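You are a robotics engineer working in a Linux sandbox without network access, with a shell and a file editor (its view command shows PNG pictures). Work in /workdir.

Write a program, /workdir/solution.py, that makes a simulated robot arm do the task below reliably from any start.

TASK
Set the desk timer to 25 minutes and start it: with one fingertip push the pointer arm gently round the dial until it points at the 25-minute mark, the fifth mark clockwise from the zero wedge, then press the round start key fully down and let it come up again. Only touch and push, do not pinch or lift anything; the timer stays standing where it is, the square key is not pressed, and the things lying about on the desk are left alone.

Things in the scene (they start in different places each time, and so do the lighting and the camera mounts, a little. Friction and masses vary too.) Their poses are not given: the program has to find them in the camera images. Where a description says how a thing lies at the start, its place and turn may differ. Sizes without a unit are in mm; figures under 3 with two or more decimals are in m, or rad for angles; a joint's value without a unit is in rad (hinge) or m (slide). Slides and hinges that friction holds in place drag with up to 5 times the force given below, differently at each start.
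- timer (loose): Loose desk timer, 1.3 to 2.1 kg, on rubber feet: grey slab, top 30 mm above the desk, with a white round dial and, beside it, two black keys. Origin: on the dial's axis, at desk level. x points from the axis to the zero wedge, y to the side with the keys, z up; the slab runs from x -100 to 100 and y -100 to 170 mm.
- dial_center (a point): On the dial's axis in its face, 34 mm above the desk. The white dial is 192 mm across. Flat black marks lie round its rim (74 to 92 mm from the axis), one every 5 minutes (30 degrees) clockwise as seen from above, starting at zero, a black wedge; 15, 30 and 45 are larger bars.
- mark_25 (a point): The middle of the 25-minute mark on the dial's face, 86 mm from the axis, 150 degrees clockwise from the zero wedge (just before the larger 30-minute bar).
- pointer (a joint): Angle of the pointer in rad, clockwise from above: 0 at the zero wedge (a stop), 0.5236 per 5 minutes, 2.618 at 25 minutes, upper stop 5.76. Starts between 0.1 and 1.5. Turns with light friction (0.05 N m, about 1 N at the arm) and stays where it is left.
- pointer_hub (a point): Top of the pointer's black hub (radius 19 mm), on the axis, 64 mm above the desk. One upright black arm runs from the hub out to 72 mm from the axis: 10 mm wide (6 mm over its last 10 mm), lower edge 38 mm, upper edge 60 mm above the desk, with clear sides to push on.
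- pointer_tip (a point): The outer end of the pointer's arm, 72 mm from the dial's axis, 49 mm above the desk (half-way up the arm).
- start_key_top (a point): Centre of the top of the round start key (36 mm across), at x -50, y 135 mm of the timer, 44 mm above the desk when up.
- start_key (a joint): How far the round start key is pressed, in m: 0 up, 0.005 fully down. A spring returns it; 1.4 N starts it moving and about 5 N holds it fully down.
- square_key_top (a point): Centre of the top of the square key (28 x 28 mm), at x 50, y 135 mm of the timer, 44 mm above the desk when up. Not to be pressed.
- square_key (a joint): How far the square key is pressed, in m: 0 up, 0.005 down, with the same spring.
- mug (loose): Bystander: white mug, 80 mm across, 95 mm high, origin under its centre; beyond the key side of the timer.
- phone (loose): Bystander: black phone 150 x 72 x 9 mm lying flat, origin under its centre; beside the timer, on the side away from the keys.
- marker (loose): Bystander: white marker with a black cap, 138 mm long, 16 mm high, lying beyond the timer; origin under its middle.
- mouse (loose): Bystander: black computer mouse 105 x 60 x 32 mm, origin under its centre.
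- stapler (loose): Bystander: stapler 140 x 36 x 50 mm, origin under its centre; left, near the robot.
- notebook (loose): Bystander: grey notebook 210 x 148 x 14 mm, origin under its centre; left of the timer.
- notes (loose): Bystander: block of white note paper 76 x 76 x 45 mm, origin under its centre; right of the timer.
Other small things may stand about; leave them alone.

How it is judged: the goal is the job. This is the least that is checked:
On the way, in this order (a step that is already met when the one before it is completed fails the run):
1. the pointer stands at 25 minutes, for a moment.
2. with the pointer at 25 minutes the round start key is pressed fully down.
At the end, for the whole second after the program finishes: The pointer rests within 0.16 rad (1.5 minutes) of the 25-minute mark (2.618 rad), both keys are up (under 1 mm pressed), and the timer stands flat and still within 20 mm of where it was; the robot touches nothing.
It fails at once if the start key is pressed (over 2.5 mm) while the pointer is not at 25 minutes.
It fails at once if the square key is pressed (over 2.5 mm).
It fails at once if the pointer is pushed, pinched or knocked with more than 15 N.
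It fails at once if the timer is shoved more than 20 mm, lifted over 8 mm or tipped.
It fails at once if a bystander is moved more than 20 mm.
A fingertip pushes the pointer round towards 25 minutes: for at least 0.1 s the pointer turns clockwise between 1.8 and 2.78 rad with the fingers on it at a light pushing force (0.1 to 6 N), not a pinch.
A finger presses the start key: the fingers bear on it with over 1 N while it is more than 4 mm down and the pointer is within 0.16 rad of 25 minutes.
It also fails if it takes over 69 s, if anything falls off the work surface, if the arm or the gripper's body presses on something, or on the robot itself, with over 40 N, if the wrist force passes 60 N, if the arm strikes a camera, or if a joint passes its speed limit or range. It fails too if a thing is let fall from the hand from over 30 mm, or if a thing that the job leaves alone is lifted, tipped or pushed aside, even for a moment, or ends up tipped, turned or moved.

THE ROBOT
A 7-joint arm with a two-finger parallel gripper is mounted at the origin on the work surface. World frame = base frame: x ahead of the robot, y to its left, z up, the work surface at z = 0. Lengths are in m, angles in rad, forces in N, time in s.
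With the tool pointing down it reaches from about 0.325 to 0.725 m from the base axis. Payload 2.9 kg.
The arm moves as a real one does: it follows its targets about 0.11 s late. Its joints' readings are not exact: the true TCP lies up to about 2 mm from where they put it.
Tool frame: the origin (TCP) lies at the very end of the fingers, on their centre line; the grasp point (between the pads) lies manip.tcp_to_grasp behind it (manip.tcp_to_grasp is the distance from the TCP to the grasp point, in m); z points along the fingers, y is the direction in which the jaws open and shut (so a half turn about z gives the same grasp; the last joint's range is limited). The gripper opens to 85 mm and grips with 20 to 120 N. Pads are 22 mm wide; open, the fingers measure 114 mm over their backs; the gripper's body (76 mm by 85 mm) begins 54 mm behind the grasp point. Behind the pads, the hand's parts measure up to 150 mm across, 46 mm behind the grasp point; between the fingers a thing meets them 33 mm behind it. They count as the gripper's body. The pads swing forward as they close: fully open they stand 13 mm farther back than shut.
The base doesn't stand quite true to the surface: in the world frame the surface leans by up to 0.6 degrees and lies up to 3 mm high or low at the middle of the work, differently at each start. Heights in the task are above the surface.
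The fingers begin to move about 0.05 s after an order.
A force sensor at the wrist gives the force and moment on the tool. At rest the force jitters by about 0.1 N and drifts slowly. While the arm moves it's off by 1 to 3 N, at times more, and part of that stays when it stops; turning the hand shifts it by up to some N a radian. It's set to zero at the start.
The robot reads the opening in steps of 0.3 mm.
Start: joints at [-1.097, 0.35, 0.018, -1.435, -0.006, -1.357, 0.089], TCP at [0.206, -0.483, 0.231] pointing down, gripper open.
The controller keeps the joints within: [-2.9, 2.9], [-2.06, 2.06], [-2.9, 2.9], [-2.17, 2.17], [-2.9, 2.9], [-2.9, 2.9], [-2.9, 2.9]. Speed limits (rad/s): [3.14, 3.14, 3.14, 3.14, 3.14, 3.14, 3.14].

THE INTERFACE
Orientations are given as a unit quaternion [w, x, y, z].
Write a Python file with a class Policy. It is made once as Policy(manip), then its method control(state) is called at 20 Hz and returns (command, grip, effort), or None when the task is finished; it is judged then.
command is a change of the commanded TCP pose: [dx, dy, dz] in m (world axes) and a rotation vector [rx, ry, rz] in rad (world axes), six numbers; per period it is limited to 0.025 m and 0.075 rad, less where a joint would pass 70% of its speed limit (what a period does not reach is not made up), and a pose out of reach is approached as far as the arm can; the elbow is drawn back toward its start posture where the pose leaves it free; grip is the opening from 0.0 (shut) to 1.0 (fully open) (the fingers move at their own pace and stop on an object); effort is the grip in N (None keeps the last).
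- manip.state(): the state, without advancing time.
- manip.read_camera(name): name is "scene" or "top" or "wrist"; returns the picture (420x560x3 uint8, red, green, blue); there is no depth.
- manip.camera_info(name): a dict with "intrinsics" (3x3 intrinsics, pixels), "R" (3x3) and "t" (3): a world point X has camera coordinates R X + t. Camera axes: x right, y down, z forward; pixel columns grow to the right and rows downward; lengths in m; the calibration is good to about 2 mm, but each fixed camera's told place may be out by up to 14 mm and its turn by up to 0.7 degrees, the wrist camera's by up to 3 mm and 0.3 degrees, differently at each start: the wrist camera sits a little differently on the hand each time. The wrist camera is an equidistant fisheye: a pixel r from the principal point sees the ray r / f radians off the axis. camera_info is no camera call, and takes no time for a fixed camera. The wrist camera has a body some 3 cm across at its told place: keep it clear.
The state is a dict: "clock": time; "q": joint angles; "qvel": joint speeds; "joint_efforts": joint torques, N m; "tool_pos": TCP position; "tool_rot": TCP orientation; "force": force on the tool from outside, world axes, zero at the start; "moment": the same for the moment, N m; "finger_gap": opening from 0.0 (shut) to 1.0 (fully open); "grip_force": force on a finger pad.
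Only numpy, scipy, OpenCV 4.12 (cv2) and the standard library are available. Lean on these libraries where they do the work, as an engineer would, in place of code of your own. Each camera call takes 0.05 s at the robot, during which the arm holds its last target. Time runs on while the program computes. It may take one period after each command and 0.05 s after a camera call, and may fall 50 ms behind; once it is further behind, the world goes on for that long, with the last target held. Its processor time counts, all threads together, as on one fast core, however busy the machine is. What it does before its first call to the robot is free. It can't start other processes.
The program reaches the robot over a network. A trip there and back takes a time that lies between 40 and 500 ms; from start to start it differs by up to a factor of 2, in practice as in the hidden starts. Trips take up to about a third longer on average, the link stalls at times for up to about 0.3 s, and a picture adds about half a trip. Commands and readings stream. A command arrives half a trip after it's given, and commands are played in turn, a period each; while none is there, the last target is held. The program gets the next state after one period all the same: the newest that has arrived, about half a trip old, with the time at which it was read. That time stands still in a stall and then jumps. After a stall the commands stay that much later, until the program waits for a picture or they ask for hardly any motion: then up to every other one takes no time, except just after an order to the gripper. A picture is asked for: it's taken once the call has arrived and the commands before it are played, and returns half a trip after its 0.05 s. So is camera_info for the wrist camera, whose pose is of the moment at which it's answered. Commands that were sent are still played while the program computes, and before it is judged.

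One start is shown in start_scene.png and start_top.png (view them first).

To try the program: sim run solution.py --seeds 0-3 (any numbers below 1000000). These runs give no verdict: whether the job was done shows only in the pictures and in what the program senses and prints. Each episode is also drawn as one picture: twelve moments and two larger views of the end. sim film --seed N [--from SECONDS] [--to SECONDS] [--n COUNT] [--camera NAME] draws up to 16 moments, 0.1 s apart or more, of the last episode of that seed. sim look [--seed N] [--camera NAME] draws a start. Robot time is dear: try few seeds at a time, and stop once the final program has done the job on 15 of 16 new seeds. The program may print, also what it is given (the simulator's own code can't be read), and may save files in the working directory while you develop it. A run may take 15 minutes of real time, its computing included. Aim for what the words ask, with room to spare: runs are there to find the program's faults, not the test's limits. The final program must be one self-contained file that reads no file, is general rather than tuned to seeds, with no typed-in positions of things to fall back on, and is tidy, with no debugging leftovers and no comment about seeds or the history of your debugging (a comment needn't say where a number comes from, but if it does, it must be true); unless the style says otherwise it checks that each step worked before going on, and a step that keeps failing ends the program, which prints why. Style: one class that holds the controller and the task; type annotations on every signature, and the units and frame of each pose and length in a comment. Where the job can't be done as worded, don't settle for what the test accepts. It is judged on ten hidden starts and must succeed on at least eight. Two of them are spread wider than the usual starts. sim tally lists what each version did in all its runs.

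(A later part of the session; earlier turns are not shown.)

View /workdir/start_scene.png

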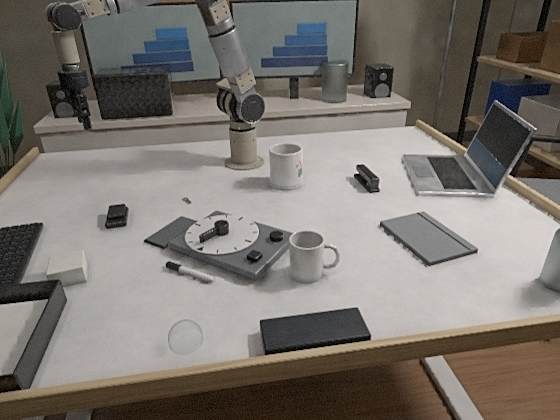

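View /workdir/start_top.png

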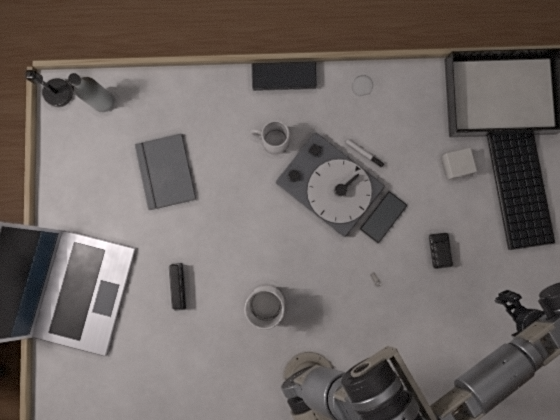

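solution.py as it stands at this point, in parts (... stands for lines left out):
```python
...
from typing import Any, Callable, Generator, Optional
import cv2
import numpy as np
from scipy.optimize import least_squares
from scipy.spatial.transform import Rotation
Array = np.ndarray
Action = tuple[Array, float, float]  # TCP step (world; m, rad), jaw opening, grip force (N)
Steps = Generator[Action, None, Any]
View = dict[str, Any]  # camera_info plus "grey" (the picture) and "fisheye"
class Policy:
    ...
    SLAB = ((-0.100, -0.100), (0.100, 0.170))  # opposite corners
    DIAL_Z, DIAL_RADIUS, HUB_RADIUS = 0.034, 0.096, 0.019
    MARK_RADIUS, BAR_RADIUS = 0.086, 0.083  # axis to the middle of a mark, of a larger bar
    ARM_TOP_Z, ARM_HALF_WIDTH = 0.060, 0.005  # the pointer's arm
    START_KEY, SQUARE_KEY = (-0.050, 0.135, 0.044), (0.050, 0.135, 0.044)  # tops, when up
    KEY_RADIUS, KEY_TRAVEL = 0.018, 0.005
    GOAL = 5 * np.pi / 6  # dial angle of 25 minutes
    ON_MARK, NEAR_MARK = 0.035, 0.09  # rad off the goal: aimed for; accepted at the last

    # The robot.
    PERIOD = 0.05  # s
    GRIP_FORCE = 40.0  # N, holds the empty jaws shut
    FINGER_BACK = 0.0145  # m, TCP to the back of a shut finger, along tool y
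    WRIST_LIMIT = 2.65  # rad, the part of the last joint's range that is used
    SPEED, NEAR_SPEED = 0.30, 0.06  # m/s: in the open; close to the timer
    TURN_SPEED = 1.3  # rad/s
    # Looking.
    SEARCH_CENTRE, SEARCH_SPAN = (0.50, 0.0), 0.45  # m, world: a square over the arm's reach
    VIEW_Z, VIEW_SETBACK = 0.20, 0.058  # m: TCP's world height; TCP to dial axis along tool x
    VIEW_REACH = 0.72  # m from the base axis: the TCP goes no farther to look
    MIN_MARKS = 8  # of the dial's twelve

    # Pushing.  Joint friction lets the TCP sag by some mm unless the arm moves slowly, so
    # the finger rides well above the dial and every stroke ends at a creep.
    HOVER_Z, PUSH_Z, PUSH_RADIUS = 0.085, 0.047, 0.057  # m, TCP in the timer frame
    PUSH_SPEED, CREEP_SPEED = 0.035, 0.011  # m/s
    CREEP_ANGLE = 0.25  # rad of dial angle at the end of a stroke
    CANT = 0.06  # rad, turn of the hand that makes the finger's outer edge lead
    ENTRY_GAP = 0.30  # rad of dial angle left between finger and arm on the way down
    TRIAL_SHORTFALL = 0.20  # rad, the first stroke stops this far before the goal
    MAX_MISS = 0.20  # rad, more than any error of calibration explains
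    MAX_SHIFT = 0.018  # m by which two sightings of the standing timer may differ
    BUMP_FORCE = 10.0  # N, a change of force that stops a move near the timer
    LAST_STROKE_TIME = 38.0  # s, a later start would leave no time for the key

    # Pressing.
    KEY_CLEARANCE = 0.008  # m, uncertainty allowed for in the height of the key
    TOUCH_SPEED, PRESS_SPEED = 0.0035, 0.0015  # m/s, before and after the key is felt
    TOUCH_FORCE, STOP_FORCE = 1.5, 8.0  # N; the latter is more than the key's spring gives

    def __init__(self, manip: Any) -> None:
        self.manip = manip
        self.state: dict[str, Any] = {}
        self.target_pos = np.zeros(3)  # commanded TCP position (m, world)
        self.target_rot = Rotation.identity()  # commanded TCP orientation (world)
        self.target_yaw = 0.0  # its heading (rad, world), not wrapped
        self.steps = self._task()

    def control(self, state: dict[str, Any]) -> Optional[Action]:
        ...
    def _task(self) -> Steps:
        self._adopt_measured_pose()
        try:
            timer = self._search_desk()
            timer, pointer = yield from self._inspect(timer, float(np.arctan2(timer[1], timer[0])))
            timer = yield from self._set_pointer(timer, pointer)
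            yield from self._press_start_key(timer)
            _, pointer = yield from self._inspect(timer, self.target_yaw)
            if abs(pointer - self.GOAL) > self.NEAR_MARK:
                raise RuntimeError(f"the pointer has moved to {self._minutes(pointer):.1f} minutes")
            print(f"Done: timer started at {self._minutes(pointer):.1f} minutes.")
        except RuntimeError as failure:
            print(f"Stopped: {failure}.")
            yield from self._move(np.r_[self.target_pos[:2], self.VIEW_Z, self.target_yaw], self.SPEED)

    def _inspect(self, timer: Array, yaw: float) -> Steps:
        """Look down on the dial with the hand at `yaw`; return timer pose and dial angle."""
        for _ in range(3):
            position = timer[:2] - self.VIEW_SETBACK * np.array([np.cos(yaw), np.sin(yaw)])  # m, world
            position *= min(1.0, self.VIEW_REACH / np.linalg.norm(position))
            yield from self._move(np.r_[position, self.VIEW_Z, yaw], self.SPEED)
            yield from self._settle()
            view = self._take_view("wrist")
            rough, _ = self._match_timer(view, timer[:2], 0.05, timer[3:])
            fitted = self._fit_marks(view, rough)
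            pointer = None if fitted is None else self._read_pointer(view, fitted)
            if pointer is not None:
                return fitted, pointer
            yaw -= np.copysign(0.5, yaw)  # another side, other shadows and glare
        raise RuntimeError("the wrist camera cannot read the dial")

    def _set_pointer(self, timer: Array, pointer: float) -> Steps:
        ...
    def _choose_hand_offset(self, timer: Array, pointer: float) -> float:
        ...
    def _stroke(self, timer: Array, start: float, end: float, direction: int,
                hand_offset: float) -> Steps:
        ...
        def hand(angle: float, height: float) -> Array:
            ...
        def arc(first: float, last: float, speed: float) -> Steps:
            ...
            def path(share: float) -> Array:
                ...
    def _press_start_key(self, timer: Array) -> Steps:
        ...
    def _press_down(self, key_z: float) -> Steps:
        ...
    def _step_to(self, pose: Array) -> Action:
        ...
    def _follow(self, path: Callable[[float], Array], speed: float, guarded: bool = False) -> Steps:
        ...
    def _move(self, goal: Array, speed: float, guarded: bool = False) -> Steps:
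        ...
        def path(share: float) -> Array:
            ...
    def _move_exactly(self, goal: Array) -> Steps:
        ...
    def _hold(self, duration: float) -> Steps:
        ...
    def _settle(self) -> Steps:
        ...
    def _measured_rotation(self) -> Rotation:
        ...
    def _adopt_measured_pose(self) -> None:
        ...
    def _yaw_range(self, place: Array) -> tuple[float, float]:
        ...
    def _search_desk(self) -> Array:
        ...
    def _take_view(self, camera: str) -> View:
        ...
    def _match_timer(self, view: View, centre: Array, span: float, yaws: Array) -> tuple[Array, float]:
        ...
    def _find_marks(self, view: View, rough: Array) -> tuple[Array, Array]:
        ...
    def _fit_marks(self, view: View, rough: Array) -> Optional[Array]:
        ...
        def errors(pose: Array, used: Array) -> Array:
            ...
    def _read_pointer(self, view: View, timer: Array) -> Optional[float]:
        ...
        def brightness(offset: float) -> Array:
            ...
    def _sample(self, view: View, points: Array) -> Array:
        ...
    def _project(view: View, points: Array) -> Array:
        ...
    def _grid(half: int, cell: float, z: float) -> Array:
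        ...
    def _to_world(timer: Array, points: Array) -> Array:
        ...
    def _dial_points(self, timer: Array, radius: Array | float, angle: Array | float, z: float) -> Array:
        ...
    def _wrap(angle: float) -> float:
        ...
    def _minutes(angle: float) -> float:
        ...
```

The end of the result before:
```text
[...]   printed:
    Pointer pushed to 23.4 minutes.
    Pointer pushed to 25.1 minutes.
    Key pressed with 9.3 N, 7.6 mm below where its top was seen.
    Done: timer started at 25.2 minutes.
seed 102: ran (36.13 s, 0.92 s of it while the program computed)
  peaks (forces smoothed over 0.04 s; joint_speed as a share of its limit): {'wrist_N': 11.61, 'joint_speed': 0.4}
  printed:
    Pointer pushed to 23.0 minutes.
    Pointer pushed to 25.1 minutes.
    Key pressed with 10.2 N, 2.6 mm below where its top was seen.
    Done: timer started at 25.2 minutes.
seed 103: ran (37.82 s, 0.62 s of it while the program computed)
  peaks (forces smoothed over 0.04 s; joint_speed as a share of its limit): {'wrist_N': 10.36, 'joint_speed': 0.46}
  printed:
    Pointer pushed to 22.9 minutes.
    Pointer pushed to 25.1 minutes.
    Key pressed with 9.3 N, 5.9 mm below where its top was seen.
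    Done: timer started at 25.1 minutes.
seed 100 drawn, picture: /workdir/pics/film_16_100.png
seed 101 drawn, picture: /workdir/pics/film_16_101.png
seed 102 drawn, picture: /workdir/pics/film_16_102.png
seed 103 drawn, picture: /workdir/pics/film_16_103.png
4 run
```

```bash
cd /workdir; python - <<'E'
import pickle,glob,numpy as np
np.set_printoptions(precision=1,suppress=True)
for k in(-1,-3):
  L,V=pickle.load(open(sorted(glob.glob('d/run_*'))[k],'rb'))
  z=np.array([l[2][2] for l in L]); st=np.array([l[0]=='stroke' for l in L]);low=st&(z<z[st].min()+1e-4)
  e=np.where(low[:-1]&~low[1:])[0][0];b=np.where(low)[0][0];F0=L[e+8][1]['force']
  for l in L[b:e+12:6]:
    y=l[3];F=l[1]['force']-F0;print('%.1f'%l[1]['clock'],np.array([F[0]*np.cos(y)+F[1]*np.sin(y),-F[0]*np.sin(y)+F[1]*np.cos(y),F[2]]),'%.1f'%(l[1]['tool_pos'][2]*1e3))
  print()
E
```

```text
9.2 [-1.8  0.3  0.6] 54.3
9.5 [-1.6  0.1  0.9] 48.7
9.8 [-2.1 -0.3  0.4] 48.4
10.1 [-1.2 -0.4  0.8] 45.7
10.4 [-1.2 -4.9 -0.4] 44.8
10.7 [-1.2 -4.6 -1.1] 44.8
11.0 [-0.1 -5.  -1.5] 44.8
11.3 [ 1.3 -4.  -2.5] 44.8
11.6 [ 2.  -3.9 -2.4] 44.8
11.9 [ 2.  -4.5 -2.2] 45.0
12.2 [ 2.4 -4.7 -2.4] 45.1
12.5 [ 2.  -4.5 -3. ] 45.2
12.8 [ 2.2 -4.4 -2.6] 45.3
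13.1 [ 1.9 -4.  -2.4] 45.6
13.4 [ 0.4 -5.1 -1. ] 45.5
13.7 [ 1.4 -4.9 -3.8] 46.2
14.0 [ 1.7 -4.4 -2.5] 47.2
14.3 [ 2.9 -4.3  3.1] 46.3
14.6 [ 2.9 -4.1 -1.5] 47.5
14.9 [ 1.9 -4.6 -2. ] 48.2
15.2 [ 0.5 -4.4 -3. ] 48.3
15.5 [ 0.5 -5.2 -3.5] 48.5
15.8 [ 0.1 -4.8 -3.1] 49.0
16.1 [-2.9 -4.8 -3. ] 50.1
16.4 [ 0.2 -0.6  0.3] 51.1
16.7 [0. 0. 0.] 50.7

9.4 [ 2.1 -1.3 -0.6] 54.5
9.7 [ 1.8 -1.2  0.3] 49.9
10.0 [ 1.9 -1.5 -0.1] 48.3
10.3 [ 0.1  1.2 -0.8] 48.8
10.6 [-0.8  1.6 -0.8] 50.2
10.9 [ 1.6  3.1 -1.1] 50.8
11.0 [ 0.6  2.2 -1. ] 50.7
11.5 [0.1 3.1 0.7] 50.3
11.8 [-0.7  3.5  1.2] 50.3
12.1 [-0.9  2.4  1.3] 50.2
12.4 [-3.3  2.6  1.3] 50.2
12.7 [-2.9  2.   1.7] 50.1
13.0 [-4.4  1.7  2. ] 50.1
13.3 [-3.5  2.   2.9] 50.0
13.6 [-3.9  1.7  3.6] 49.7
13.9 [-1.4  2.8  1.7] 49.7
14.2 [-2.   2.4  1.3] 49.8
14.5 [-2.5  2.5  0.9] 49.8
14.8 [-0.9  3.2 -0. ] 49.9
15.1 [ 1.6  3.9 -0.3] 50.0
15.4 [3.2 4.1 0.9] 49.8
15.7 [2.9 3.3 4.9] 49.2
16.0 [ 0.  -0.2 -0.4] 48.7
16.3 [ 0.2  0.1 -0.2] 50.9
```

```bash
cd /workdir; sed -i 's/0.085, 0.047, 0.057/0.085, 0.047, 0.062/; s/ENTRY_GAP = 0.30/ENTRY_GAP = 0.28/' solution.py; sim run solution.py --seeds 200-203 | grep -v drawn;  sim run solution.py --seeds 204-207| grep -v drawn
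```

```text
seed 200: ran (44.94 s, 0.93 s of it while the program computed)
  peaks (forces smoothed over 0.04 s; joint_speed as a share of its limit): {'wrist_N': 11.01, 'joint_speed': 0.5}
  printed:
    Unexpected force: backing off.
    Pointer pushed to 17.0 minutes.
    Pointer pushed to 22.4 minutes.
    Pointer pushed to 25.1 minutes.
    Key pressed with 9.3 N, 5.6 mm below where its top was seen.
    Done: timer started at 25.0 minutes.
seed 201: ran (45.38 s, 0.92 s of it while the program computed)
  peaks (forces smoothed over 0.04 s; joint_speed as a share of its limit): {'wrist_N': 9.21, 'joint_speed': 0.41}
  printed:
    Pointer pushed to 22.6 minutes.
    Pointer pushed to 25.7 minutes.
    Pointer pushed to 25.1 minutes.
    Key pressed with 8.8 N, 3.9 mm below where its top was seen.
    Done: timer started at 25.2 minutes.
seed 202: ran (38.6 s, 0.78 s of it while the program computed)
  peaks (forces smoothed over 0.04 s; joint_speed as a share of its limit): {'wrist_N': 9.56, 'joint_speed': 0.43}
  printed:
    Pointer pushed to 23.3 minutes.
    Pointer pushed to 24.8 minutes.
    Key pressed with 9.2 N, 4.7 mm below where its top was seen.
    Done: timer started at 24.8 minutes.
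seed 203: ran (40.36 s, 0.84 s of it while the program computed)
  peaks (forces smoothed over 0.04 s; joint_speed as a share of its limit): {'wrist_N': 11.04, 'joint_speed': 0.48}
  printed:
    Pointer pushed to 22.4 minutes.
    Pointer pushed to 25.2 minutes.
    Key pressed with 9.9 N, 2.2 mm below where its top was seen.
    Done: timer started at 25.2 minutes.
4 run
seed 204: ran (45.38 s, 0.64 s of it while the program computed)
  peaks (forces smoothed over 0.04 s; joint_speed as a share of its limit): {'wrist_N': 11.27, 'joint_speed': 0.35}
  printed:
    Unexpected force: backing off.
    Pointer pushed to 7.7 minutes.
    Pointer pushed to 23.1 minutes.
    Pointer pushed to 25.3 minutes.
    Key pressed with 10.0 N, 4.5 mm below where its top was seen.
    Done: timer started at 25.2 minutes.
seed 205: ran (41.15 s, 0.74 s of it while the program computed)
  peaks (forces smoothed over 0.04 s; joint_speed as a share of its limit): {'wrist_N': 9.52, 'joint_speed': 0.39}
  printed:
    Pointer pushed to 23.2 minutes.
    Pointer pushed to 25.1 minutes.
    Key pressed with 9.2 N, 6.9 mm below where its top was seen.
    Done: timer started at 25.1 minutes.
seed 206: ran (56.36 s, 0.73 s of it while the program computed)
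  peaks (forces smoothed over 0.04 s; joint_speed as a share of its limit): {'wrist_N': 10.45, 'joint_speed': 0.4}
  printed:
    Pointer pushed to 22.8 minutes.
    Pointer pushed to 25.4 minutes.
    Pointer pushed to 25.4 minutes.
    Pointer pushed to 25.1 minutes.
    Key pressed with 9.6 N, 5.7 mm below where its top was seen.
    Done: timer started at 25.1 minutes.
seed 207: ran (38.53 s, 0.76 s of it while the program computed)
  peaks (forces smoothed over 0.04 s; joint_speed as a share of its limit): {'wrist_N': 10.28, 'joint_speed': 0.39}
  printed:
    Pointer pushed to 22.5 minutes.
    Pointer pushed to 25.2 minutes.
    Key pressed with 9.6 N, 5.4 mm below where its top was seen.
    Done: timer started at 25.2 minutes.
4 run
```

```bash
cd /workdir; cat solution.py dev_tail.py > dev.py; sim run dev.py --seeds 200,204 | grep -v drawn; cat > f.py <<'E'
import pickle,glob,numpy as np,sys
np.set_printoptions(precision=1,suppress=True,linewidth=200)
for k in sys.argv[1:]:
  L,V=pickle.load(open(sorted(glob.glob('d/run_*'))[int(k)],'rb'))
  z=np.array([l[2][2] for l in L]); st=np.array([l[0]=='stroke' for l in L]);low=st&(z<z[st].min()+1e-4)
  e=np.where(low[:-1]&~low[1:])[0][0];b=np.where(low)[0][0];F0=L[b][1]['force']
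  for l in L[b-6:e+20:2]:
    y=l[3];F=l[1]['force']-F0;print('%.1f'%l[1]['clock'],np.array([F[0]*np.cos(y)+F[1]*np.sin(y),-F[0]*np.sin(y)+F[1]*np.cos(y),F[2]]),l[1]['tool_pos']*1e3,l[2]*1e3,'%.2f'%y,l[1]['moment'].round(2)*100)
  print()
E
python f.py -1 -2
```

```text
seed 200: ran (44.32 s, 0.91 s of it while the program computed)
  peaks (forces smoothed over 0.04 s; joint_speed as a share of its limit): {'wrist_N': 11.01, 'joint_speed': 0.5}
  printed:
    top [0.54  0.192 0.    1.963]
    t=4.9 [0.5504 0.2078 0.0027 1.937 ] ptr 0.900 yaw 0.34 views 1
    stroke [0.9   2.418 1.    0.   ]
    Unexpected force: backing off.
       done False z 44.8..46.1 Fxy 9.7 Fz -1.9 1.3
    t=12.5 [0.5528 0.2069 0.003  1.9366] ptr 1.784 yaw -0.21 views 1
    Pointer pushed to 17.0 minutes.
    stroke [1.784 2.418 1.    0.   ]
       done True z 44.6..47.3 Fxy 4.5 Fz -3.3 0.6
    t=21.3 [0.5536 0.2048 0.0024 1.9355] ptr 2.344 yaw -0.40 views 1
    Pointer pushed to 22.4 minutes.
    stroke [2.418 2.692 1.    0.   ]
       done True z 44.7..47.3 Fxy 5.2 Fz -1.7 1.3
    t=30.2 [0.5546 0.2036 0.0026 1.9352] ptr 2.632 yaw -0.68 views 1
    Pointer pushed to 25.1 minutes.
    Key pressed with 9.8 N, 5.6 mm below where its top was seen.
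    press True Fpk 10.2 depth 5.6 dur 6.7
    t=42.6 [0.55   0.2084 0.0023 1.9386] ptr 2.620 yaw 0.36 views 1
    Done: timer started at 25.0 minutes.
    d/run_1799215416730.pkl q7max 1.22 rmax 0.655
seed 204: ran (45.83 s, 0.73 s of it while the program computed)
  peaks (forces smoothed over 0.04 s; joint_speed as a share of its limit): {'wrist_N': 11.25, 'joint_speed': 0.35}
  printed:
    top [0.628 0.136 0.    0.654]
    t=4.8 [0.6161 0.15   0.003  0.7067] ptr 0.132 yaw 0.21 views 1
    stroke [0.132 2.418 1.    0.   ]
    Unexpected force: backing off.
       done False z 44.8..46.7 Fxy 10.1 Fz -2.8 1.4
    t=11.8 [0.619  0.1486 0.0036 0.7046] ptr 0.804 yaw -0.38 views 1
    Pointer pushed to 7.7 minutes.
    stroke [0.804 2.418 1.    0.   ]
       done True z 42.5..47.2 Fxy 6.9 Fz -4.3 4.7
    t=23.6 [0.6209 0.143  0.0038 0.7044] ptr 2.416 yaw -1.63 views 1
    Pointer pushed to 23.1 minutes.
    stroke [2.418 2.62  1.    0.   ]
       done True z 40.8..48.0 Fxy 5.3 Fz -3.0 1.7
    t=31.5 [0.6204 0.1424 0.0034 0.7045] ptr 2.648 yaw -1.83 views 1
    Pointer pushed to 25.3 minutes.
    Key pressed with 9.9 N, 4.6 mm below where its top was seen.
    press True Fpk 10.3 depth 4.6 dur 6.1
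    t=44.2 [0.6205 0.1456 0.0033 0.7033] ptr 2.640 yaw -0.87 views 1
    Done: timer started at 25.2 minutes.
    d/run_1799215419368.pkl q7max 2.26 rmax 0.700
2 run
7.0 [ 0.1 -0.6 -0.2] [641.9 209.1  73.2] [640.1 207.2  58.8] 0.79 [-2.  1. -0.]
7.1 [ 0.5 -0.2  0.1] [641.1 208.9  66.6] [640.1 207.2  53.5] 0.79 [-1. -1.  0.]
7.2 [-0.2  0.1  0.5] [640.6 208.8  60.9] [640.1 207.2  50.6] 0.79 [-3.  0.  0.]
7.3 [0. 0. 0.] [640.2 208.7  54.8] [640.1 207.2  50. ] 0.79 [-3.  0. -1.]
7.4 [ 0.4 -0.3 -0.2] [640.  208.6  51.3] [640.4 207.1  50. ] 0.79 [-3. -0.  0.]
7.5 [ 0.2 -0.7 -0.1] [639.8 208.6  50.2] [642.  206.4  50. ] 0.76 [-2. -0.  0.]
7.6 [-0.4 -0.5  0.5] [639.  208.4  49.1] [644.8 205.   50. ] 0.71 [-1. -1.  0.]
7.7 [-0.5 -0.5  0.3] [638.2 209.   47.8] [647.8 203.3  50. ] 0.66 [-5.  5.  1.]
7.8 [1.2 0.5 0.3] [641.9 210.9  48.2] [650.7 201.5  50. ] 0.60 [ 4.  1. -0.]
7.9 [ 0.6 -1.2 -0.4] [645.2 208.6  48.2] [653.5 199.5  50. ] 0.54 [-3.  1. -0.]
8.0 [ 0.6 -1.1 -0.1] [646.9 207.5  48.1] [656.2 197.3  50. ] 0.49 [-2.  0. -0.]
8.1 [ 1.1 -0.4 -0.5] [650.7 204.9  48. ] [658.8 195.   50. ] 0.43 [-2. -3.  0.]
8.2 [ 0.2 -0.6  0.1] [651.9 203.4  48.5] [661.3 192.5  50. ] 0.38 [-2.  2.  1.]
8.3 [ 0.7 -0.2  0.5] [654.1 201.7  49.1] [663.6 190.   50. ] 0.32 [-1.  1.  1.]
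8.4 [ 0.1 -0.7  0.4] [656.9 199.   49.1] [665.7 187.3  50. ] 0.26 [-0. -1.  2.]
8.5 [ 0.2 -0.1 -0.4] [659.3 196.7  49. ] [667.7 184.4  50. ] 0.21 [-1. -0.  0.]
8.6 [-0.7  2.4  0.8] [660.6 195.7  48.9] [669.5 181.5  50. ] 0.15 [46. 24.  1.]
8.7 [-0.2  2.8  0.6] [662.3 194.7  49. ] [671.2 178.5  50. ] 0.10 [59. 21.  1.]
8.8 [-0.8  2.6  1.3] [664.8 192.4  49. ] [672.7 175.4  50. ] 0.04 [56. 21.  2.]
8.9 [-0.2  3.1  0.9] [667.2 189.9  49. ] [674.1 172.2  50. ] -0.01 [62.  9.  3.]
9.0 [1.1 3.4 0.5] [669.4 187.3  49.1] [675.2 168.9  50. ] -0.07 [70. -7.  3.]
9.1 [ 2.   3.9 -1. ] [671.6 184.4  49.2] [676.2 165.6  50. ] -0.13 [ 78. -31.   5.]
9.2 [ 2.5  5.1 -0.4] [673.3 182.   49.3] [676.9 162.2  50. ] -0.18 [ 83. -48.   6.]
9.3 [ 3.6  5.7 -1.3] [675.1 179.2  49.4] [677.5 158.8  50. ] -0.24 [ 88. -72.   8.]
9.4 [ 4.7  6.  -2. ] [676.5 176.8  49.5] [677.9 155.4  50. ] -0.29 [ 93. -98.   9.]
9.5 [ 5.6  8.1 -2.8] [677.8 174.   49.6] [678.1 151.9  50. ] -0.35 [  98. -137.   10.]
9.6 [ 7.2  7.9 -1.9] [678.6 171.   49.8] [678.1 150.2  50.2] -0.38 [  94. -153.   12.]
9.7 [ 6.1  7.8 -1.4] [679.2 167.6  50. ] [678.1 150.2  53.1] -0.38 [  84. -148.   13.]
9.8 [ 3.6  5.1 -0.6] [678.8 163.5  50.1] [678.1 150.2  61. ] -0.38 [ 69. -76.   7.]
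9.9 [ 3.   4.8 -1.2] [679.2 160.6  50.2] [678.1 150.2  71.7] -0.38 [ 62. -68.   6.]
10.0 [ 2.7  4.9 -1.2] [678.9 159.4  50.3] [678.1 150.2  81.5] -0.38 [ 63. -76.   6.]
10.1 [ 2.3  4.  -2.6] [676.5 157.8  51.3] [678.1 150.2  86.9] -0.38 [ 62. -58.   4.]
10.2 [-0.7  0.7 -1.4] [674.  156.5  57.5] [678.1 150.2  88. ] -0.38 [11.  3.  0.]
10.3 [ 0.2 -0.2  0.5] [676.4 152.7  71.4] [676.1 150.6  90. ] -0.38 [-2. -1.  0.]
10.3 [ 0.2 -0.2  0.5] [676.4 152.7  71.4] [665.5 152.5 100.2] -0.38 [-2. -1.  0.]
10.5 [0.4 0.1 0.1] [678.3 149.2  86.3] [646.5 156.  118.5] -0.38 [-1. -2. -0.]

7.4 [-0.2 -0.2 -0.2] [548.9 270.9  74.2] [546.3 269.7  58.4] 1.26 [-0.  2.  0.]
7.5 [ 0.3 -0.5 -0.1] [548.1 270.6  68.4] [546.3 269.7  53.2] 1.26 [ 0.  1. -1.]
7.6 [ 0.4 -0.2 -0.1] [547.4 270.3  62.1] [546.3 269.7  50.2] 1.26 [ 0.  2. -1.]
7.7 [0. 0. 0.] [547.  270.1  56.2] [546.3 269.7  49.7] 1.26 [-0.  1. -0.]
7.8 [-0.2 -0.6 -1. ] [546.7 269.9  52.2] [546.6 269.7  49.7] 1.25 [-0.  2.  0.]
7.9 [ 0.4 -0.3 -0. ] [546.5 269.8  50.1] [548.4 269.8  49.7] 1.22 [1. 3. 0.]
8.0 [ 0.2  0.  -0.1] [545.7 269.4  49.1] [551.5 269.8  49.7] 1.17 [ 1.  1. -0.]
8.1 [ 0.2 -0.2 -0.2] [544.8 268.5  47.7] [555.  269.6  49.7] 1.12 [-2.  3.  0.]
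8.2 [ 0.  -0.5  0.1] [548.  269.4  48.2] [558.5 269.3  49.7] 1.06 [ 1.  0. -1.]
8.3 [-0.9 -0.   0.3] [551.3 270.9  48.2] [561.9 268.7  49.7] 1.00 [-2.  1.  0.]
8.4 [ 0.6 -0.4  0.4] [553.8 273.3  48. ] [565.3 268.   49.7] 0.95 [-0.  0. -0.]
8.5 [ 1.  -0.   0.1] [556.7 274.1  48. ] [568.7 267.   49.7] 0.89 [-1.  2. -0.]
8.6 [ 0.8 -0.2  0.1] [560.3 273.6  47.9] [572.  265.9  49.7] 0.83 [1. 1. 1.]
8.7 [ 0.4 -0.4  0.3] [563.2 272.7  47.9] [575.2 264.6  49.7] 0.78 [ 0.  1. -0.]
8.8 [ 0.2 -0.1 -0.6] [567.  271.3  47.9] [578.4 263.1  49.7] 0.72 [-0.  1.  0.]
8.9 [-0.3  2.8  0.3] [569.7 270.2  47.7] [581.5 261.4  49.7] 0.67 [35. 38. -0.]
9.0 [-0.6  0.6  0.1] [571.  271.5  47.5] [584.4 259.6  49.7] 0.61 [-0. 27. -0.]
9.1 [-1.   2.6  0.6] [573.4 272.4  47.5] [587.3 257.6  49.7] 0.55 [42. 36. -1.]
9.2 [0.3 2.6 0.8] [576.7 271.3  47.6] [590.  255.5  49.7] 0.50 [47. 32.  1.]
9.2 [0.  2.6 0.7] [579.5 270.2  47.6] [592.7 253.2  49.7] 0.44 [50. 28.  1.]
9.3 [0.6 3.1 0.5] [582.8 268.7  47.6] [595.1 250.7  49.7] 0.38 [48. 26. -0.]
9.5 [0.8 3.8 0. ] [586.4 266.8  47.7] [597.5 248.1  49.7] 0.33 [66. 10.  0.]
9.6 [ 1.8  4.2 -0.2] [589.4 265.1  47.8] [599.7 245.4  49.7] 0.27 [79. -4.  3.]
9.7 [ 3.1  4.9 -1. ] [592.3 263.2  47.9] [601.7 242.6  49.7] 0.22 [ 92. -23.   4.]
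9.8 [ 3.3  4.5 -0.8] [595.1 261.1  48. ] [603.6 239.6  49.7] 0.16 [105. -42.   7.]
9.9 [ 4.8  6.1 -1.1] [597.9 258.8  48.2] [605.3 236.6  49.7] 0.10 [116. -65.   8.]
10.0 [ 5.3  6.2 -1.9] [600.2 256.9  48.3] [606.8 233.5  49.7] 0.05 [125. -85.   9.]
10.1 [ 5.5  6.4 -1.2] [602.2 253.9  48.4] [608.2 230.2  49.7] -0.01 [118. -91.  10.]
10.2 [ 1.7  5.3 -0.1] [603.  251.2  48.4] [609.4 226.9  49.7] -0.07 [ 89. -45.   6.]
10.3 [ 4.1  5.8 -0.8] [604.7 248.5  48.5] [610.3 223.6  49.7] -0.12 [104. -86.   9.]
10.4 [ 5.6  7.2 -0.5] [606.4 245.7  48.7] [611.1 220.2  49.7] -0.18 [ 113. -110.   10.]
10.5 [ 6.8  7.9 -1.2] [608.  242.5  48.9] [611.5 218.5  49.9] -0.21 [ 119. -140.   11.]
10.6 [ 7.6  8.3 -1.8] [609.4 239.   49.1] [611.5 218.5  52.8] -0.21 [ 120. -169.   12.]
10.7 [ 7.5  6.6 -1.8] [610.4 235.3  49.2] [611.5 218.5  60.7] -0.21 [  98. -151.   12.]
10.7 [ 7.9  7.3 -2.2] [611.  234.   49.2] [611.5 218.5  71.4] -0.21 [  97. -153.   12.]
10.8 [ 1.5  3.5 -2.2] [607.9 231.5  49.7] [611.5 218.5  81.2] -0.21 [ 62. -44.   4.]
10.9 [-1.1  1.2 -1.6] [604.6 229.4  56.2] [611.5 218.5  86.6] -0.21 [23.  9.  1.]
11.1 [ 0.1  0.2 -0.1] [608.5 223.5  71.2] [611.5 218.5  87.7] -0.21 [1. 1. 0.]
11.2 [0.5 0.1 1.5] [611.4 218.3  81.4] [609.3 218.5  89.7] -0.21 [ 2.  2. -1.]
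11.3 [ 0.4 -0.7 -0.1] [612.8 214.7  86. ] [598.6 218.6  99.9] -0.21 [-4. -1. -1.]
11.3 [-0.3  0.2 -1. ] [612.1 217.   87.8] [579.3 218.8 118.3] -0.21 [ 1.  2. -1.]
```

```bash
cd /workdir; python - <<'E'
import pickle,glob,numpy as np
from solution import Policy
np.set_printoptions(precision=1,suppress=True,linewidth=200)
P=Policy(None);Y=np.linspace(-np.pi,np.pi,48,endpoint=False)
for f in sorted(glob.glob('d/run_*')):
    L,V=pickle.load(open(f,'rb'))
    if len(V)<5: continue
    t,_=P._match_timer(V[0],np.array([.5,0]),.45,Y);E=[];W=[]
    for v in V[1:]:
        r,_=P._match_timer(v,t[:2],.05,t[3:]);ft=P._fit_marks(v,r);E.append(ft[0]+1j*ft[1]);x=v['R'][0];W.append(np.arctan2(x[1],x[0])+np.pi/2)
    E=np.array(E)*1e3;W=np.array(W);A=np.c_[np.ones(len(W)),np.exp(1j*W)];s=np.linalg.lstsq(A,E)[0]
    print(f[-8:],'yaws',W,'offset',s[1:],'res',abs(A@s-E))
E
```

```text
7533.pkl yaws [-0.2  0.8  0.6  1.6] offset [0.4+2.7j] res [0.2 0.2 0.5 0.2]
5762.pkl yaws [0.1 0.7 0.5 1.5] offset [5.1+2.3j] res [0.5 0.2 0.5 0.2]
4648.pkl yaws [ 0.2 -1.5  4.6 -0.7] offset [2.3+1.5j] res [0.1 0.1 0.  0.2]
8528.pkl yaws [0.7 1.7 1.4 2.5] offset [0.7+4.1j] res [0.  3.1 2.4 0.8]
1554.pkl yaws [0.3 1.1 0.9 1.9] offset [1.3+3.2j] res [0.3 0.4 0.3 0.3]
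0460.pkl yaws [ 0.1 -0.2 -0.5  0.6] offset [1.4+3.3j] res [1.2 0.2 0.8 0.7]
5453.pkl yaws [ 0.4 -0.3 -0.2 -0.1  0.9] offset [5.7+2.5j] res [0.2 1.1 0.3 1.1 0.1]
6730.pkl yaws [ 0.3 -0.2 -0.4 -0.7  0.4] offset [3.8+5.1j] res [0.4 0.7 0.4 0.2 0.2]
9368.pkl yaws [ 0.2 -0.4  4.7  4.4 -0.9] offset [1.4+4.8j] res [0.4 0.1 0.2 0.4 1. ]
```

```bash
cd /workdir; python - <<'E'
s=open('solution.py').read()
def rep(a,b):
    global s
    assert s.count(a)==1,a
    s=s.replace(a,b)
rep("0.085, 0.047, 0.062","0.085, 0.047, 0.056")
rep("    # the finger rides well above the dial and every stroke ends at a creep.\n","    # the finger rides well above the dial and every stroke ends at a creep.  The finger\n    # stays inside the step where the arm narrows, on which it could catch.\n")
rep("ON_MARK, NEAR_MARK = 0.035, 0.09","ON_MARK, NEAR_MARK = 0.05, 0.09")
rep("MAX_SHIFT = 0.018","MAX_SHIFT = 0.012")
rep("LAST_STROKE_TIME = 38.0","LAST_STROKE_TIME = 40.0")
rep("        self.steps = self._task()","        self.sight_error = np.zeros(3)  # of the wrist camera (m, along and across the hand's heading)\n        self.steps = self._task()")
rep('''            timer = self._search_desk()
            timer, pointer = yield from self._inspect(timer, float(np.arctan2(timer[1], timer[0])))
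''','''            timer, pointer = yield from self._survey(self._search_desk())
''')
rep('''    def _inspect(self''','''    def _survey(self, timer: Array) -> Steps:
        """Measure the timer from its rough pose; return timer pose and dial angle.

        The wrist camera's mounting error turns with the hand, so two looks a quarter turn
        apart tell it from the timer's true place.
        """
        first, pointer = yield from self._inspect(timer, float(np.arctan2(timer[1], timer[0])))
        first_yaw = self.target_yaw
        stroke_yaw = first[3] - pointer + self._choose_hand_offset(first, pointer)
        second, pointer = yield from self._inspect(first, first_yaw + np.copysign(np.pi / 2, stroke_yaw - first_yaw))
        turns = Rotation.from_euler("z", [first_yaw, self.target_yaw]).as_matrix()
        self.sight_error[:2] = np.linalg.lstsq((turns[1] - turns[0])[:2, :2], (second - first)[:2], rcond=None)[0]
        if np.linalg.norm(self.sight_error) > self.MAX_SHIFT:
            raise RuntimeError("two looks at the timer disagree")
        return second - np.r_[turns[1] @ self.sight_error, 0.0], pointer

    def _inspect(self''')
rep('''                return fitted, pointer
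            yaw -= np.copysign(0.5, yaw)  # another side, other shadows and glare
''','''                return fitted - np.r_[Rotation.from_euler("z", yaw).apply(self.sight_error), 0.0], pointer
            yaw -= np.copysign(0.25, yaw)  # another side, other shadows and glare
''')
open('solution.py','w').write(s)
d=open('dev_tail.py').read()
d+='''    def _survey(s,t):
        r=yield from super()._survey(t); print('survey',r[0].round(4),s.sight_error.round(4)); return r
'''
open('dev_tail.py','w').write(d)
E
cat solution.py dev_tail.py > dev.py; sim run dev.py --seeds 200,204,5,3 | grep -v drawn
```

```text
seed 200: ran (40.5 s, 1.01 s of it while the program computed)
  peaks (forces smoothed over 0.04 s; joint_speed as a share of its limit): {'wrist_N': 11.77, 'joint_speed': 0.47}
  printed:
    top [0.54  0.192 0.    1.963]
    t=4.9 [0.5504 0.2078 0.0027 1.937 ] ptr 0.900 yaw 0.34 views 1
    t=7.0 [0.5441 0.2036 0.0028 1.937 ] ptr 0.892 yaw 1.91 views 1
    survey [0.5494 0.2025 0.0028 1.937 ] [0.0027 0.0046 0.    ]
    stroke [0.892 2.418 1.    0.   ]
       done True z 44.2..47.7 Fxy 6.5 Fz -3.0 3.1
    t=17.7 [0.5492 0.2031 0.0027 1.9379] ptr 2.408 yaw -0.40 views 1
    Pointer pushed to 23.0 minutes.
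    stroke [2.418 2.628 1.    0.   ]
       done True z 45.2..47.3 Fxy 5.6 Fz -3.1 1.9
    t=25.8 [0.5492 0.2025 0.0027 1.9369] ptr 2.628 yaw -0.61 views 1
    Pointer pushed to 25.1 minutes.
    Key pressed with 10.5 N, 5.8 mm below where its top was seen.
    press True Fpk 11.0 depth 5.8 dur 6.5
    t=38.8 [0.5493 0.2028 0.0025 1.9373] ptr 2.624 yaw 0.37 views 1
    Done: timer started at 25.1 minutes.
    d/run_1799215545106.pkl q7max 1.45 rmax 0.644
seed 204: ran (41.28 s, 0.88 s of it while the program computed)
  peaks (forces smoothed over 0.04 s; joint_speed as a share of its limit): {'wrist_N': 10.37, 'joint_speed': 0.43}
  printed:
    top [0.628 0.136 0.    0.654]
    t=4.8 [0.6161 0.15   0.003  0.7067] ptr 0.132 yaw 0.21 views 1
    t=6.9 [0.612  0.1446 0.0033 0.7036] ptr 0.120 yaw 1.78 views 1
    survey [0.6168 0.1452 0.0033 0.7036] [0.0004 0.0048 0.    ]
    stroke [0.12  2.418 1.    0.   ]
       done True z 44.1..47.1 Fxy 6.2 Fz -4.3 4.4
    t=19.3 [0.6156 0.1436 0.0034 0.7044] ptr 2.400 yaw -1.63 views 1
    Pointer pushed to 22.9 minutes.
    stroke [2.418 2.636 1.    0.   ]
       done True z 40.5..47.2 Fxy 4.1 Fz -3.6 1.0
    t=27.0 [0.6158 0.144  0.0031 0.7043] ptr 2.632 yaw -1.85 views 1
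    Pointer pushed to 25.1 minutes.
    Key pressed with 9.2 N, 4.3 mm below where its top was seen.
    press True Fpk 9.7 depth 4.3 dur 6.1
    t=39.7 [0.6166 0.1431 0.0036 0.7041] ptr 2.624 yaw -0.87 views 1
    Done: timer started at 25.1 minutes.
    d/run_1799215543612.pkl q7max 2.27 rmax 0.691
seed 5: ran (39.46 s, 0.98 s of it while the program computed)
  peaks (forces smoothed over 0.04 s; joint_speed as a share of its limit): {'wrist_N': 10.09, 'joint_speed': 0.43}
  printed:
    top [ 0.488  0.2    0.    -0.654]
    t=4.8 [ 0.4898  0.2058  0.0009 -0.6623] ptr 0.180 yaw 0.38 views 1
    t=6.9 [ 0.4836  0.2059  0.0007 -0.6586] ptr 0.184 yaw 1.95 views 1
    survey [ 0.4867  0.2027  0.0007 -0.6586] [0.0041 0.0017 0.    ]
    stroke [0.184 2.418 1.    3.142]
       done True z 43.8..47.2 Fxy 5.6 Fz -3.4 2.3
    t=17.4 [ 0.4868  0.2023  0.0008 -0.6628] ptr 2.460 yaw 0.14 views 1
    Pointer pushed to 23.5 minutes.
    stroke [2.418 2.576 1.    3.142]
       done True z 46.6..47.4 Fxy 4.3 Fz -1.8 3.3
    t=25.3 [ 0.4872  0.202   0.0007 -0.664 ] ptr 2.568 yaw -0.01 views 1
    Pointer pushed to 24.5 minutes.
    Key pressed with 9.1 N, 2.9 mm below where its top was seen.
    press True Fpk 9.5 depth 2.9 dur 6.2
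    t=37.8 [ 0.4861  0.2036  0.0007 -0.6601] ptr 2.568 yaw 0.91 views 1
    Done: timer started at 24.5 minutes.
    d/run_1799215541001.pkl q7max 2.00 rmax 0.633
seed 3: ran (43.27 s, 0.87 s of it while the program computed)
  peaks (forces smoothed over 0.04 s; joint_speed as a share of its limit): {'wrist_N': 9.98, 'joint_speed': 0.49}
  printed:
    top [0.624 0.04  0.    2.225]
    t=4.4 [0.6251 0.0541 0.002  2.183 ] ptr 0.232 yaw 0.05 views 1
    t=7.6 [0.62   0.0503 0.002  2.1796] ptr 0.228 yaw 1.63 views 1
    survey [0.6244 0.0497 0.002  2.1796] [0.0009 0.0044 0.    ]
    stroke [0.228 2.418 1.    0.   ]
       done True z 44.0..48.0 Fxy 4.1 Fz -1.9 2.3
    t=19.8 [0.6242 0.0488 0.0022 2.1811] ptr 2.388 yaw -0.16 views 1
    Pointer pushed to 22.8 minutes.
    stroke [2.418 2.648 1.    0.   ]
       done True z 44.0..47.0 Fxy 3.3 Fz -1.2 0.7
    t=27.7 [0.6237 0.0475 0.0019 2.1798] ptr 2.632 yaw -0.39 views 1
    Pointer pushed to 25.1 minutes.
    Key pressed with 9.2 N, 8.0 mm below where its top was seen.
    press True Fpk 9.5 depth 8.0 dur 7.5
    t=41.5 [0.6249 0.0486 0.0019 2.1801] ptr 2.628 yaw 0.61 views 1
    Done: timer started at 25.1 minutes.
    d/run_1799215545350.pkl q7max 1.89 rmax 0.684
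4 run
```

```bash
cd /workdir; awk 'length>118{print FILENAME": "FNR": "length}' solution.py; sim run solution.py --seeds 300-303 | grep -v drawn;  sim run solution.py --seeds 304-307| grep -v drawn
```

```text
seed 300: ran (39.78 s, 0.88 s of it while the program computed)
  peaks (forces smoothed over 0.04 s; joint_speed as a share of its limit): {'wrist_N': 9.12, 'joint_speed': 0.43}
  printed:
    Pointer pushed to 23.0 minutes.
    Pointer pushed to 24.8 minutes.
    Key pressed with 9.2 N, 5.3 mm below where its top was seen.
    Done: timer started at 24.9 minutes.
seed 301: ran (37.58 s, 0.96 s of it while the program computed)
  peaks (forces smoothed over 0.04 s; joint_speed as a share of its limit): {'wrist_N': 9.26, 'joint_speed': 0.51}
  printed:
    Pointer pushed to 23.1 minutes.
    Pointer pushed to 25.2 minutes.
    Key pressed with 9.3 N, 5.3 mm below where its top was seen.
    Done: timer started at 25.1 minutes.
seed 302: ran (41.75 s, 0.99 s of it while the program computed)
  peaks (forces smoothed over 0.04 s; joint_speed as a share of its limit): {'wrist_N': 10.5, 'joint_speed': 0.49}
  printed:
    Pointer pushed to 22.9 minutes.
    Pointer pushed to 25.3 minutes.
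    Key pressed with 9.8 N, 6.2 mm below where its top was seen.
    Done: timer started at 25.2 minutes.
seed 303: ran (40.91 s, 0.94 s of it while the program computed)
  peaks (forces smoothed over 0.04 s; joint_speed as a share of its limit): {'wrist_N': 9.93, 'joint_speed': 0.48}
  printed:
    Pointer pushed to 22.8 minutes.
    Pointer pushed to 25.2 minutes.
    Key pressed with 9.5 N, 5.5 mm below where its top was seen.
    Done: timer started at 25.2 minutes.
4 run
seed 304: ran (39.98 s, 1.06 s of it while the program computed)
  peaks (forces smoothed over 0.04 s; joint_speed as a share of its limit): {'wrist_N': 9.17, 'joint_speed': 0.44}
  printed:
    Pointer pushed to 23.4 minutes.
    Pointer pushed to 24.8 minutes.
    Key pressed with 8.8 N, 5.4 mm below where its top was seen.
    Done: timer started at 24.8 minutes.
seed 305: ran (48.59 s, 1.07 s of it while the program computed)
  peaks (forces smoothed over 0.04 s; joint_speed as a share of its limit): {'wrist_N': 9.43, 'joint_speed': 0.43}
  printed:
    Pointer pushed to 23.9 minutes.
    Pointer pushed to 24.0 minutes.
    Pointer pushed to 25.2 minutes.
    Key pressed with 9.1 N, 2.9 mm below where its top was seen.
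    Done: timer started at 25.2 minutes.
seed 306: ran (41.82 s, 0.97 s of it while the program computed)
  peaks (forces smoothed over 0.04 s; joint_speed as a share of its limit): {'wrist_N': 11.49, 'joint_speed': 0.42}
  printed:
    Pointer pushed to 23.6 minutes.
    Pointer pushed to 25.2 minutes.
    Key pressed with 10.4 N, 4.8 mm below where its top was seen.
    Done: timer started at 25.2 minutes.
seed 307: ran (39.18 s, 1.02 s of it while the program computed)
  peaks (forces smoothed over 0.04 s; joint_speed as a share of its limit): {'wrist_N': 9.83, 'joint_speed': 0.43}
  printed:
    Pointer pushed to 23.2 minutes.
    Pointer pushed to 25.0 minutes.
    Key pressed with 9.5 N, 3.5 mm below where its top was seen.
    Done: timer started at 25.1 minutes.
4 run
```

```bash
cd /workdir; sim run solution.py --seeds 308-311 | grep -v drawn;  sim run solution.py --seeds 312-315| grep -v drawn; sim tally solution.py; python - <<'E'
import cv2,glob,numpy as np,os
T=[]
for s in range(300,316):
    im=cv2.imread(max(glob.glob(f'pics/film_*_{s}.png'),key=os.path.getmtime)); T.append(im[675:1010,110:490])
cv2.imwrite('m.png',np.vstack([np.hstack(T[i*4:i*4+4]) for i in range(4)]))
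E
```

View /workdir/m.png

```text
seed 308: ran (40.37 s, 0.71 s of it while the program computed)
  peaks (forces smoothed over 0.04 s; joint_speed as a share of its limit): {'wrist_N': 9.55, 'joint_speed': 0.46}
  printed:
    Pointer pushed to 23.0 minutes.
    Pointer pushed to 24.9 minutes.
    Key pressed with 8.8 N, 5.0 mm below where its top was seen.
    Done: timer started at 24.9 minutes.
seed 309: ran (39.37 s, 0.57 s of it while the program computed)
  peaks (forces smoothed over 0.04 s; joint_speed as a share of its limit): {'wrist_N': 13.04, 'joint_speed': 0.43}
  printed:
    Pointer pushed to 23.0 minutes.
    Pointer pushed to 25.0 minutes.
    Key pressed with 11.4 N, 4.2 mm below where its top was seen.
    Done: timer started at 25.1 minutes.
seed 310: ran (38.58 s, 0.67 s of it while the program computed)
  peaks (forces smoothed over 0.04 s; joint_speed as a share of its limit): {'wrist_N': 10.52, 'joint_speed': 0.45}
  printed:
    Pointer pushed to 23.0 minutes.
    Pointer pushed to 25.0 minutes.
    Key pressed with 9.8 N, 4.7 mm below where its top was seen.
    Done: timer started at 25.0 minutes.
seed 311: ran (39.37 s, 0.66 s of it while the program computed)
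  peaks (forces smoothed over 0.04 s; joint_speed as a share of its limit): {'wrist_N': 10.18, 'joint_speed': 0.43}
  printed:
    Pointer pushed to 23.1 minutes.
    Pointer pushed to 24.9 minutes.
    Key pressed with 9.2 N, 3.7 mm below where its top was seen.
    Done: timer started at 24.9 minutes.
4 run
seed 312: ran (40.94 s, 0.87 s of it while the program computed)
  peaks (forces smoothed over 0.04 s; joint_speed as a share of its limit): {'wrist_N': 11.25, 'joint_speed': 0.48}
  printed:
    Pointer pushed to 23.0 minutes.
    Pointer pushed to 25.1 minutes.
    Key pressed with 10.1 N, 5.8 mm below where its top was seen.
    Done: timer started at 25.1 minutes.
seed 313: ran (40.95 s, 0.95 s of it while the program computed)
  peaks (forces smoothed over 0.04 s; joint_speed as a share of its limit): {'wrist_N': 10.78, 'joint_speed': 0.47}
  printed:
    Pointer pushed to 22.9 minutes.
    Pointer pushed to 25.2 minutes.
    Key pressed with 9.8 N, 7.9 mm below where its top was seen.
    Done: timer started at 25.1 minutes.
seed 314: ran (39.8 s, 0.93 s of it while the program computed)
  peaks (forces smoothed over 0.04 s; joint_speed as a share of its limit): {'wrist_N': 9.6, 'joint_speed': 0.43}
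  printed:
    Pointer pushed to 22.8 minutes.
    Pointer pushed to 24.9 minutes.
    Key pressed with 9.3 N, 7.1 mm below where its top was seen.
    Done: timer started at 24.9 minutes.
seed 315: ran (39.0 s, 0.92 s of it while the program computed)
  peaks (forces smoothed over 0.04 s; joint_speed as a share of its limit): {'wrist_N': 11.53, 'joint_speed': 0.47}
  printed:
    Pointer pushed to 23.1 minutes.
    Pointer pushed to 25.1 minutes.
    Key pressed with 11.0 N, 5.6 mm below where its top was seen.
    Done: timer started at 25.0 minutes.
4 run
version 1, probe.py: 1 runs, on seeds 0; peak wrist force 3 N, highest fall 0 mm, largest shift of a thing to be left alone 0 mm
version 2, dev.py: 1 runs, on seeds 0; peak wrist force 13 N, highest fall 0 mm, largest shift of a thing to be left alone 0 mm
version 3, exp.py: 1 runs, on seeds 0; peak wrist force 2 N, highest fall 0 mm, largest shift of a thing to be left alone 0 mm
version 4, dev.py: 4 runs, on seeds 7-9,33; peak wrist force 10 N, highest fall 0 mm, largest shift of a thing to be left alone 0 mm
version 5, dev.py: 4 runs, on seeds 3,7-9; peak wrist force 11 N, highest fall 0 mm, largest shift of a thing to be left alone 0 mm
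version 6, exp.py: 1 runs, on seeds 5; peak wrist force 9 N, highest fall 0 mm, largest shift of a thing to be left alone 0 mm
version 7, solution.py: 4 runs, on seeds 100-103; peak wrist force 12 N, highest fall 0 mm, largest shift of a thing to be left alone 0 mm
version 8, solution.py: 8 runs, on seeds 200-207; peak wrist force 11 N, highest fall 0 mm, largest shift of a thing to be left alone 0 mm
version 9, dev.py: 2 runs, on seeds 200,204; peak wrist force 11 N, highest fall 0 mm, largest shift of a thing to be left alone 0 mm
version 10, dev.py: 4 runs, on seeds 3,5,200,204; peak wrist force 12 N, highest fall 0 mm, largest shift of a thing to be left alone 0 mm
version 11, solution.py as it stands: 16 runs, on seeds 300-315; peak wrist force 13 N, highest fall 0 mm, largest shift of a thing to be left alone 0 mm
```

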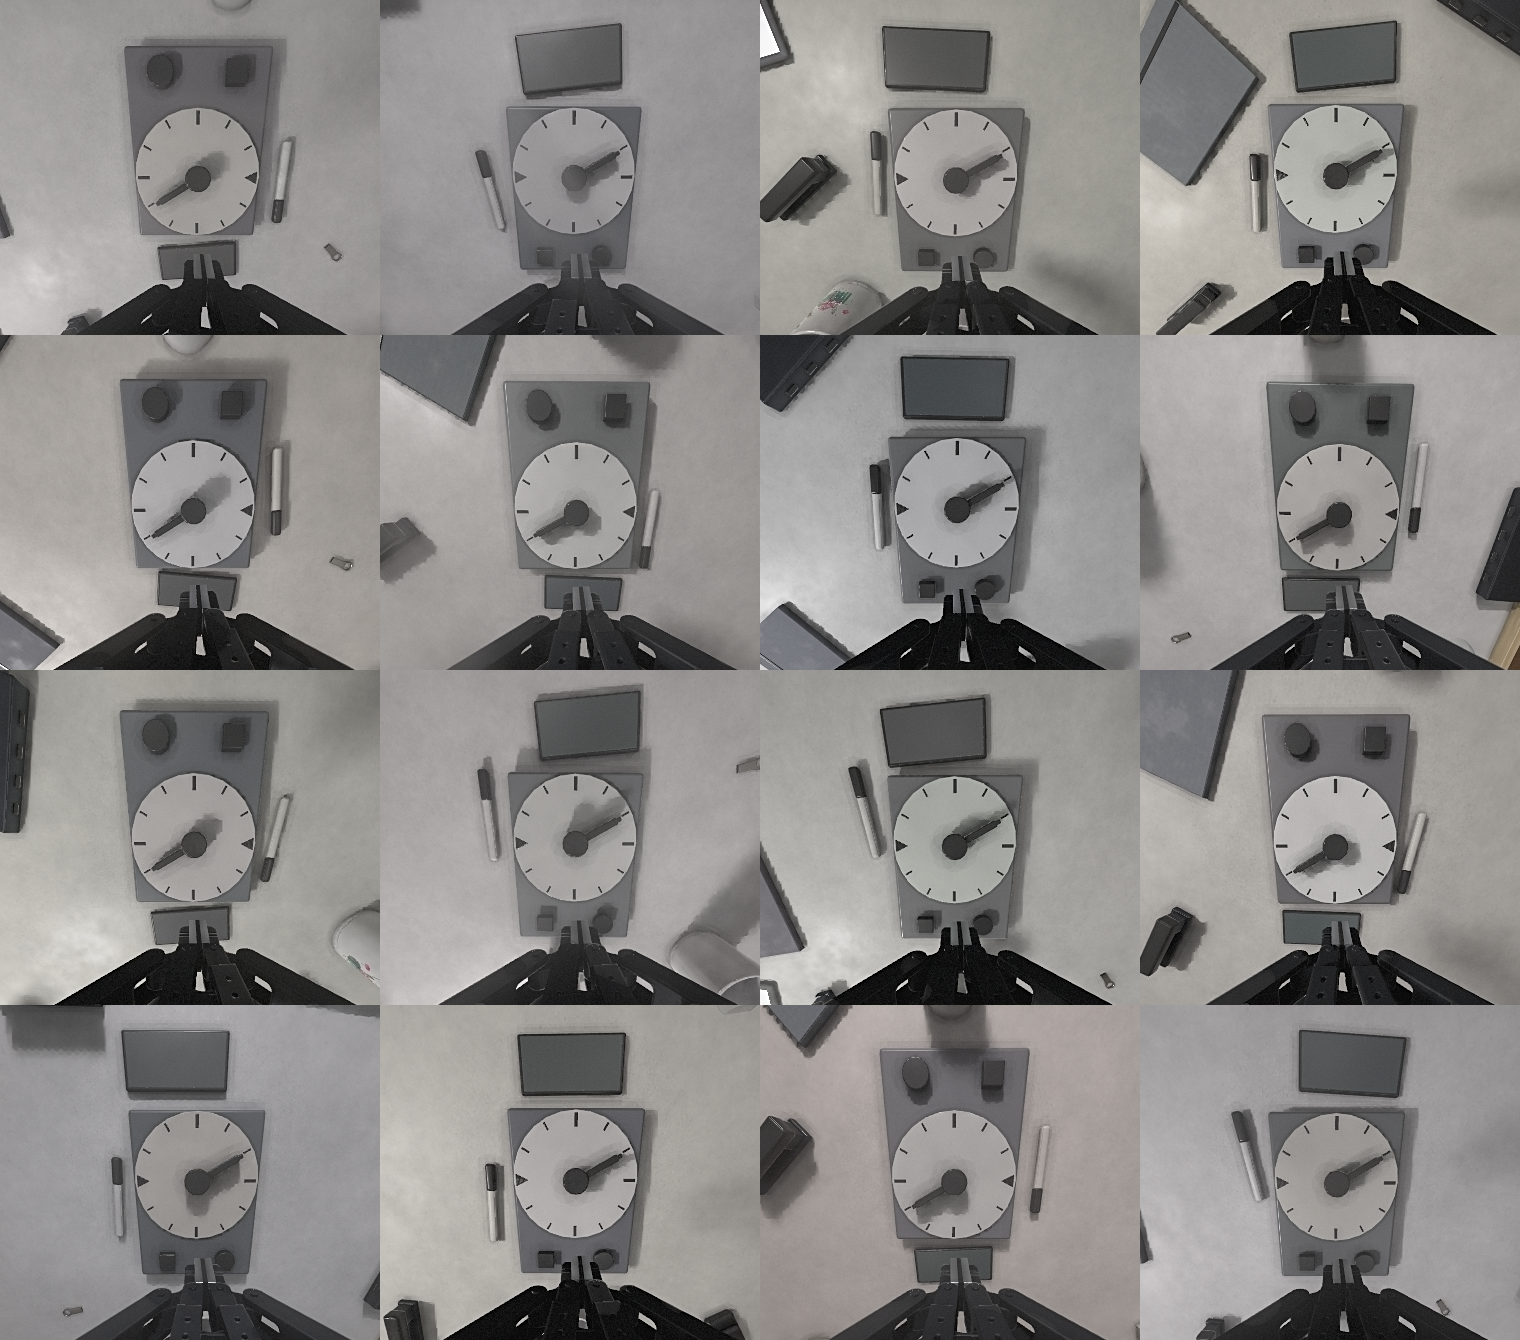

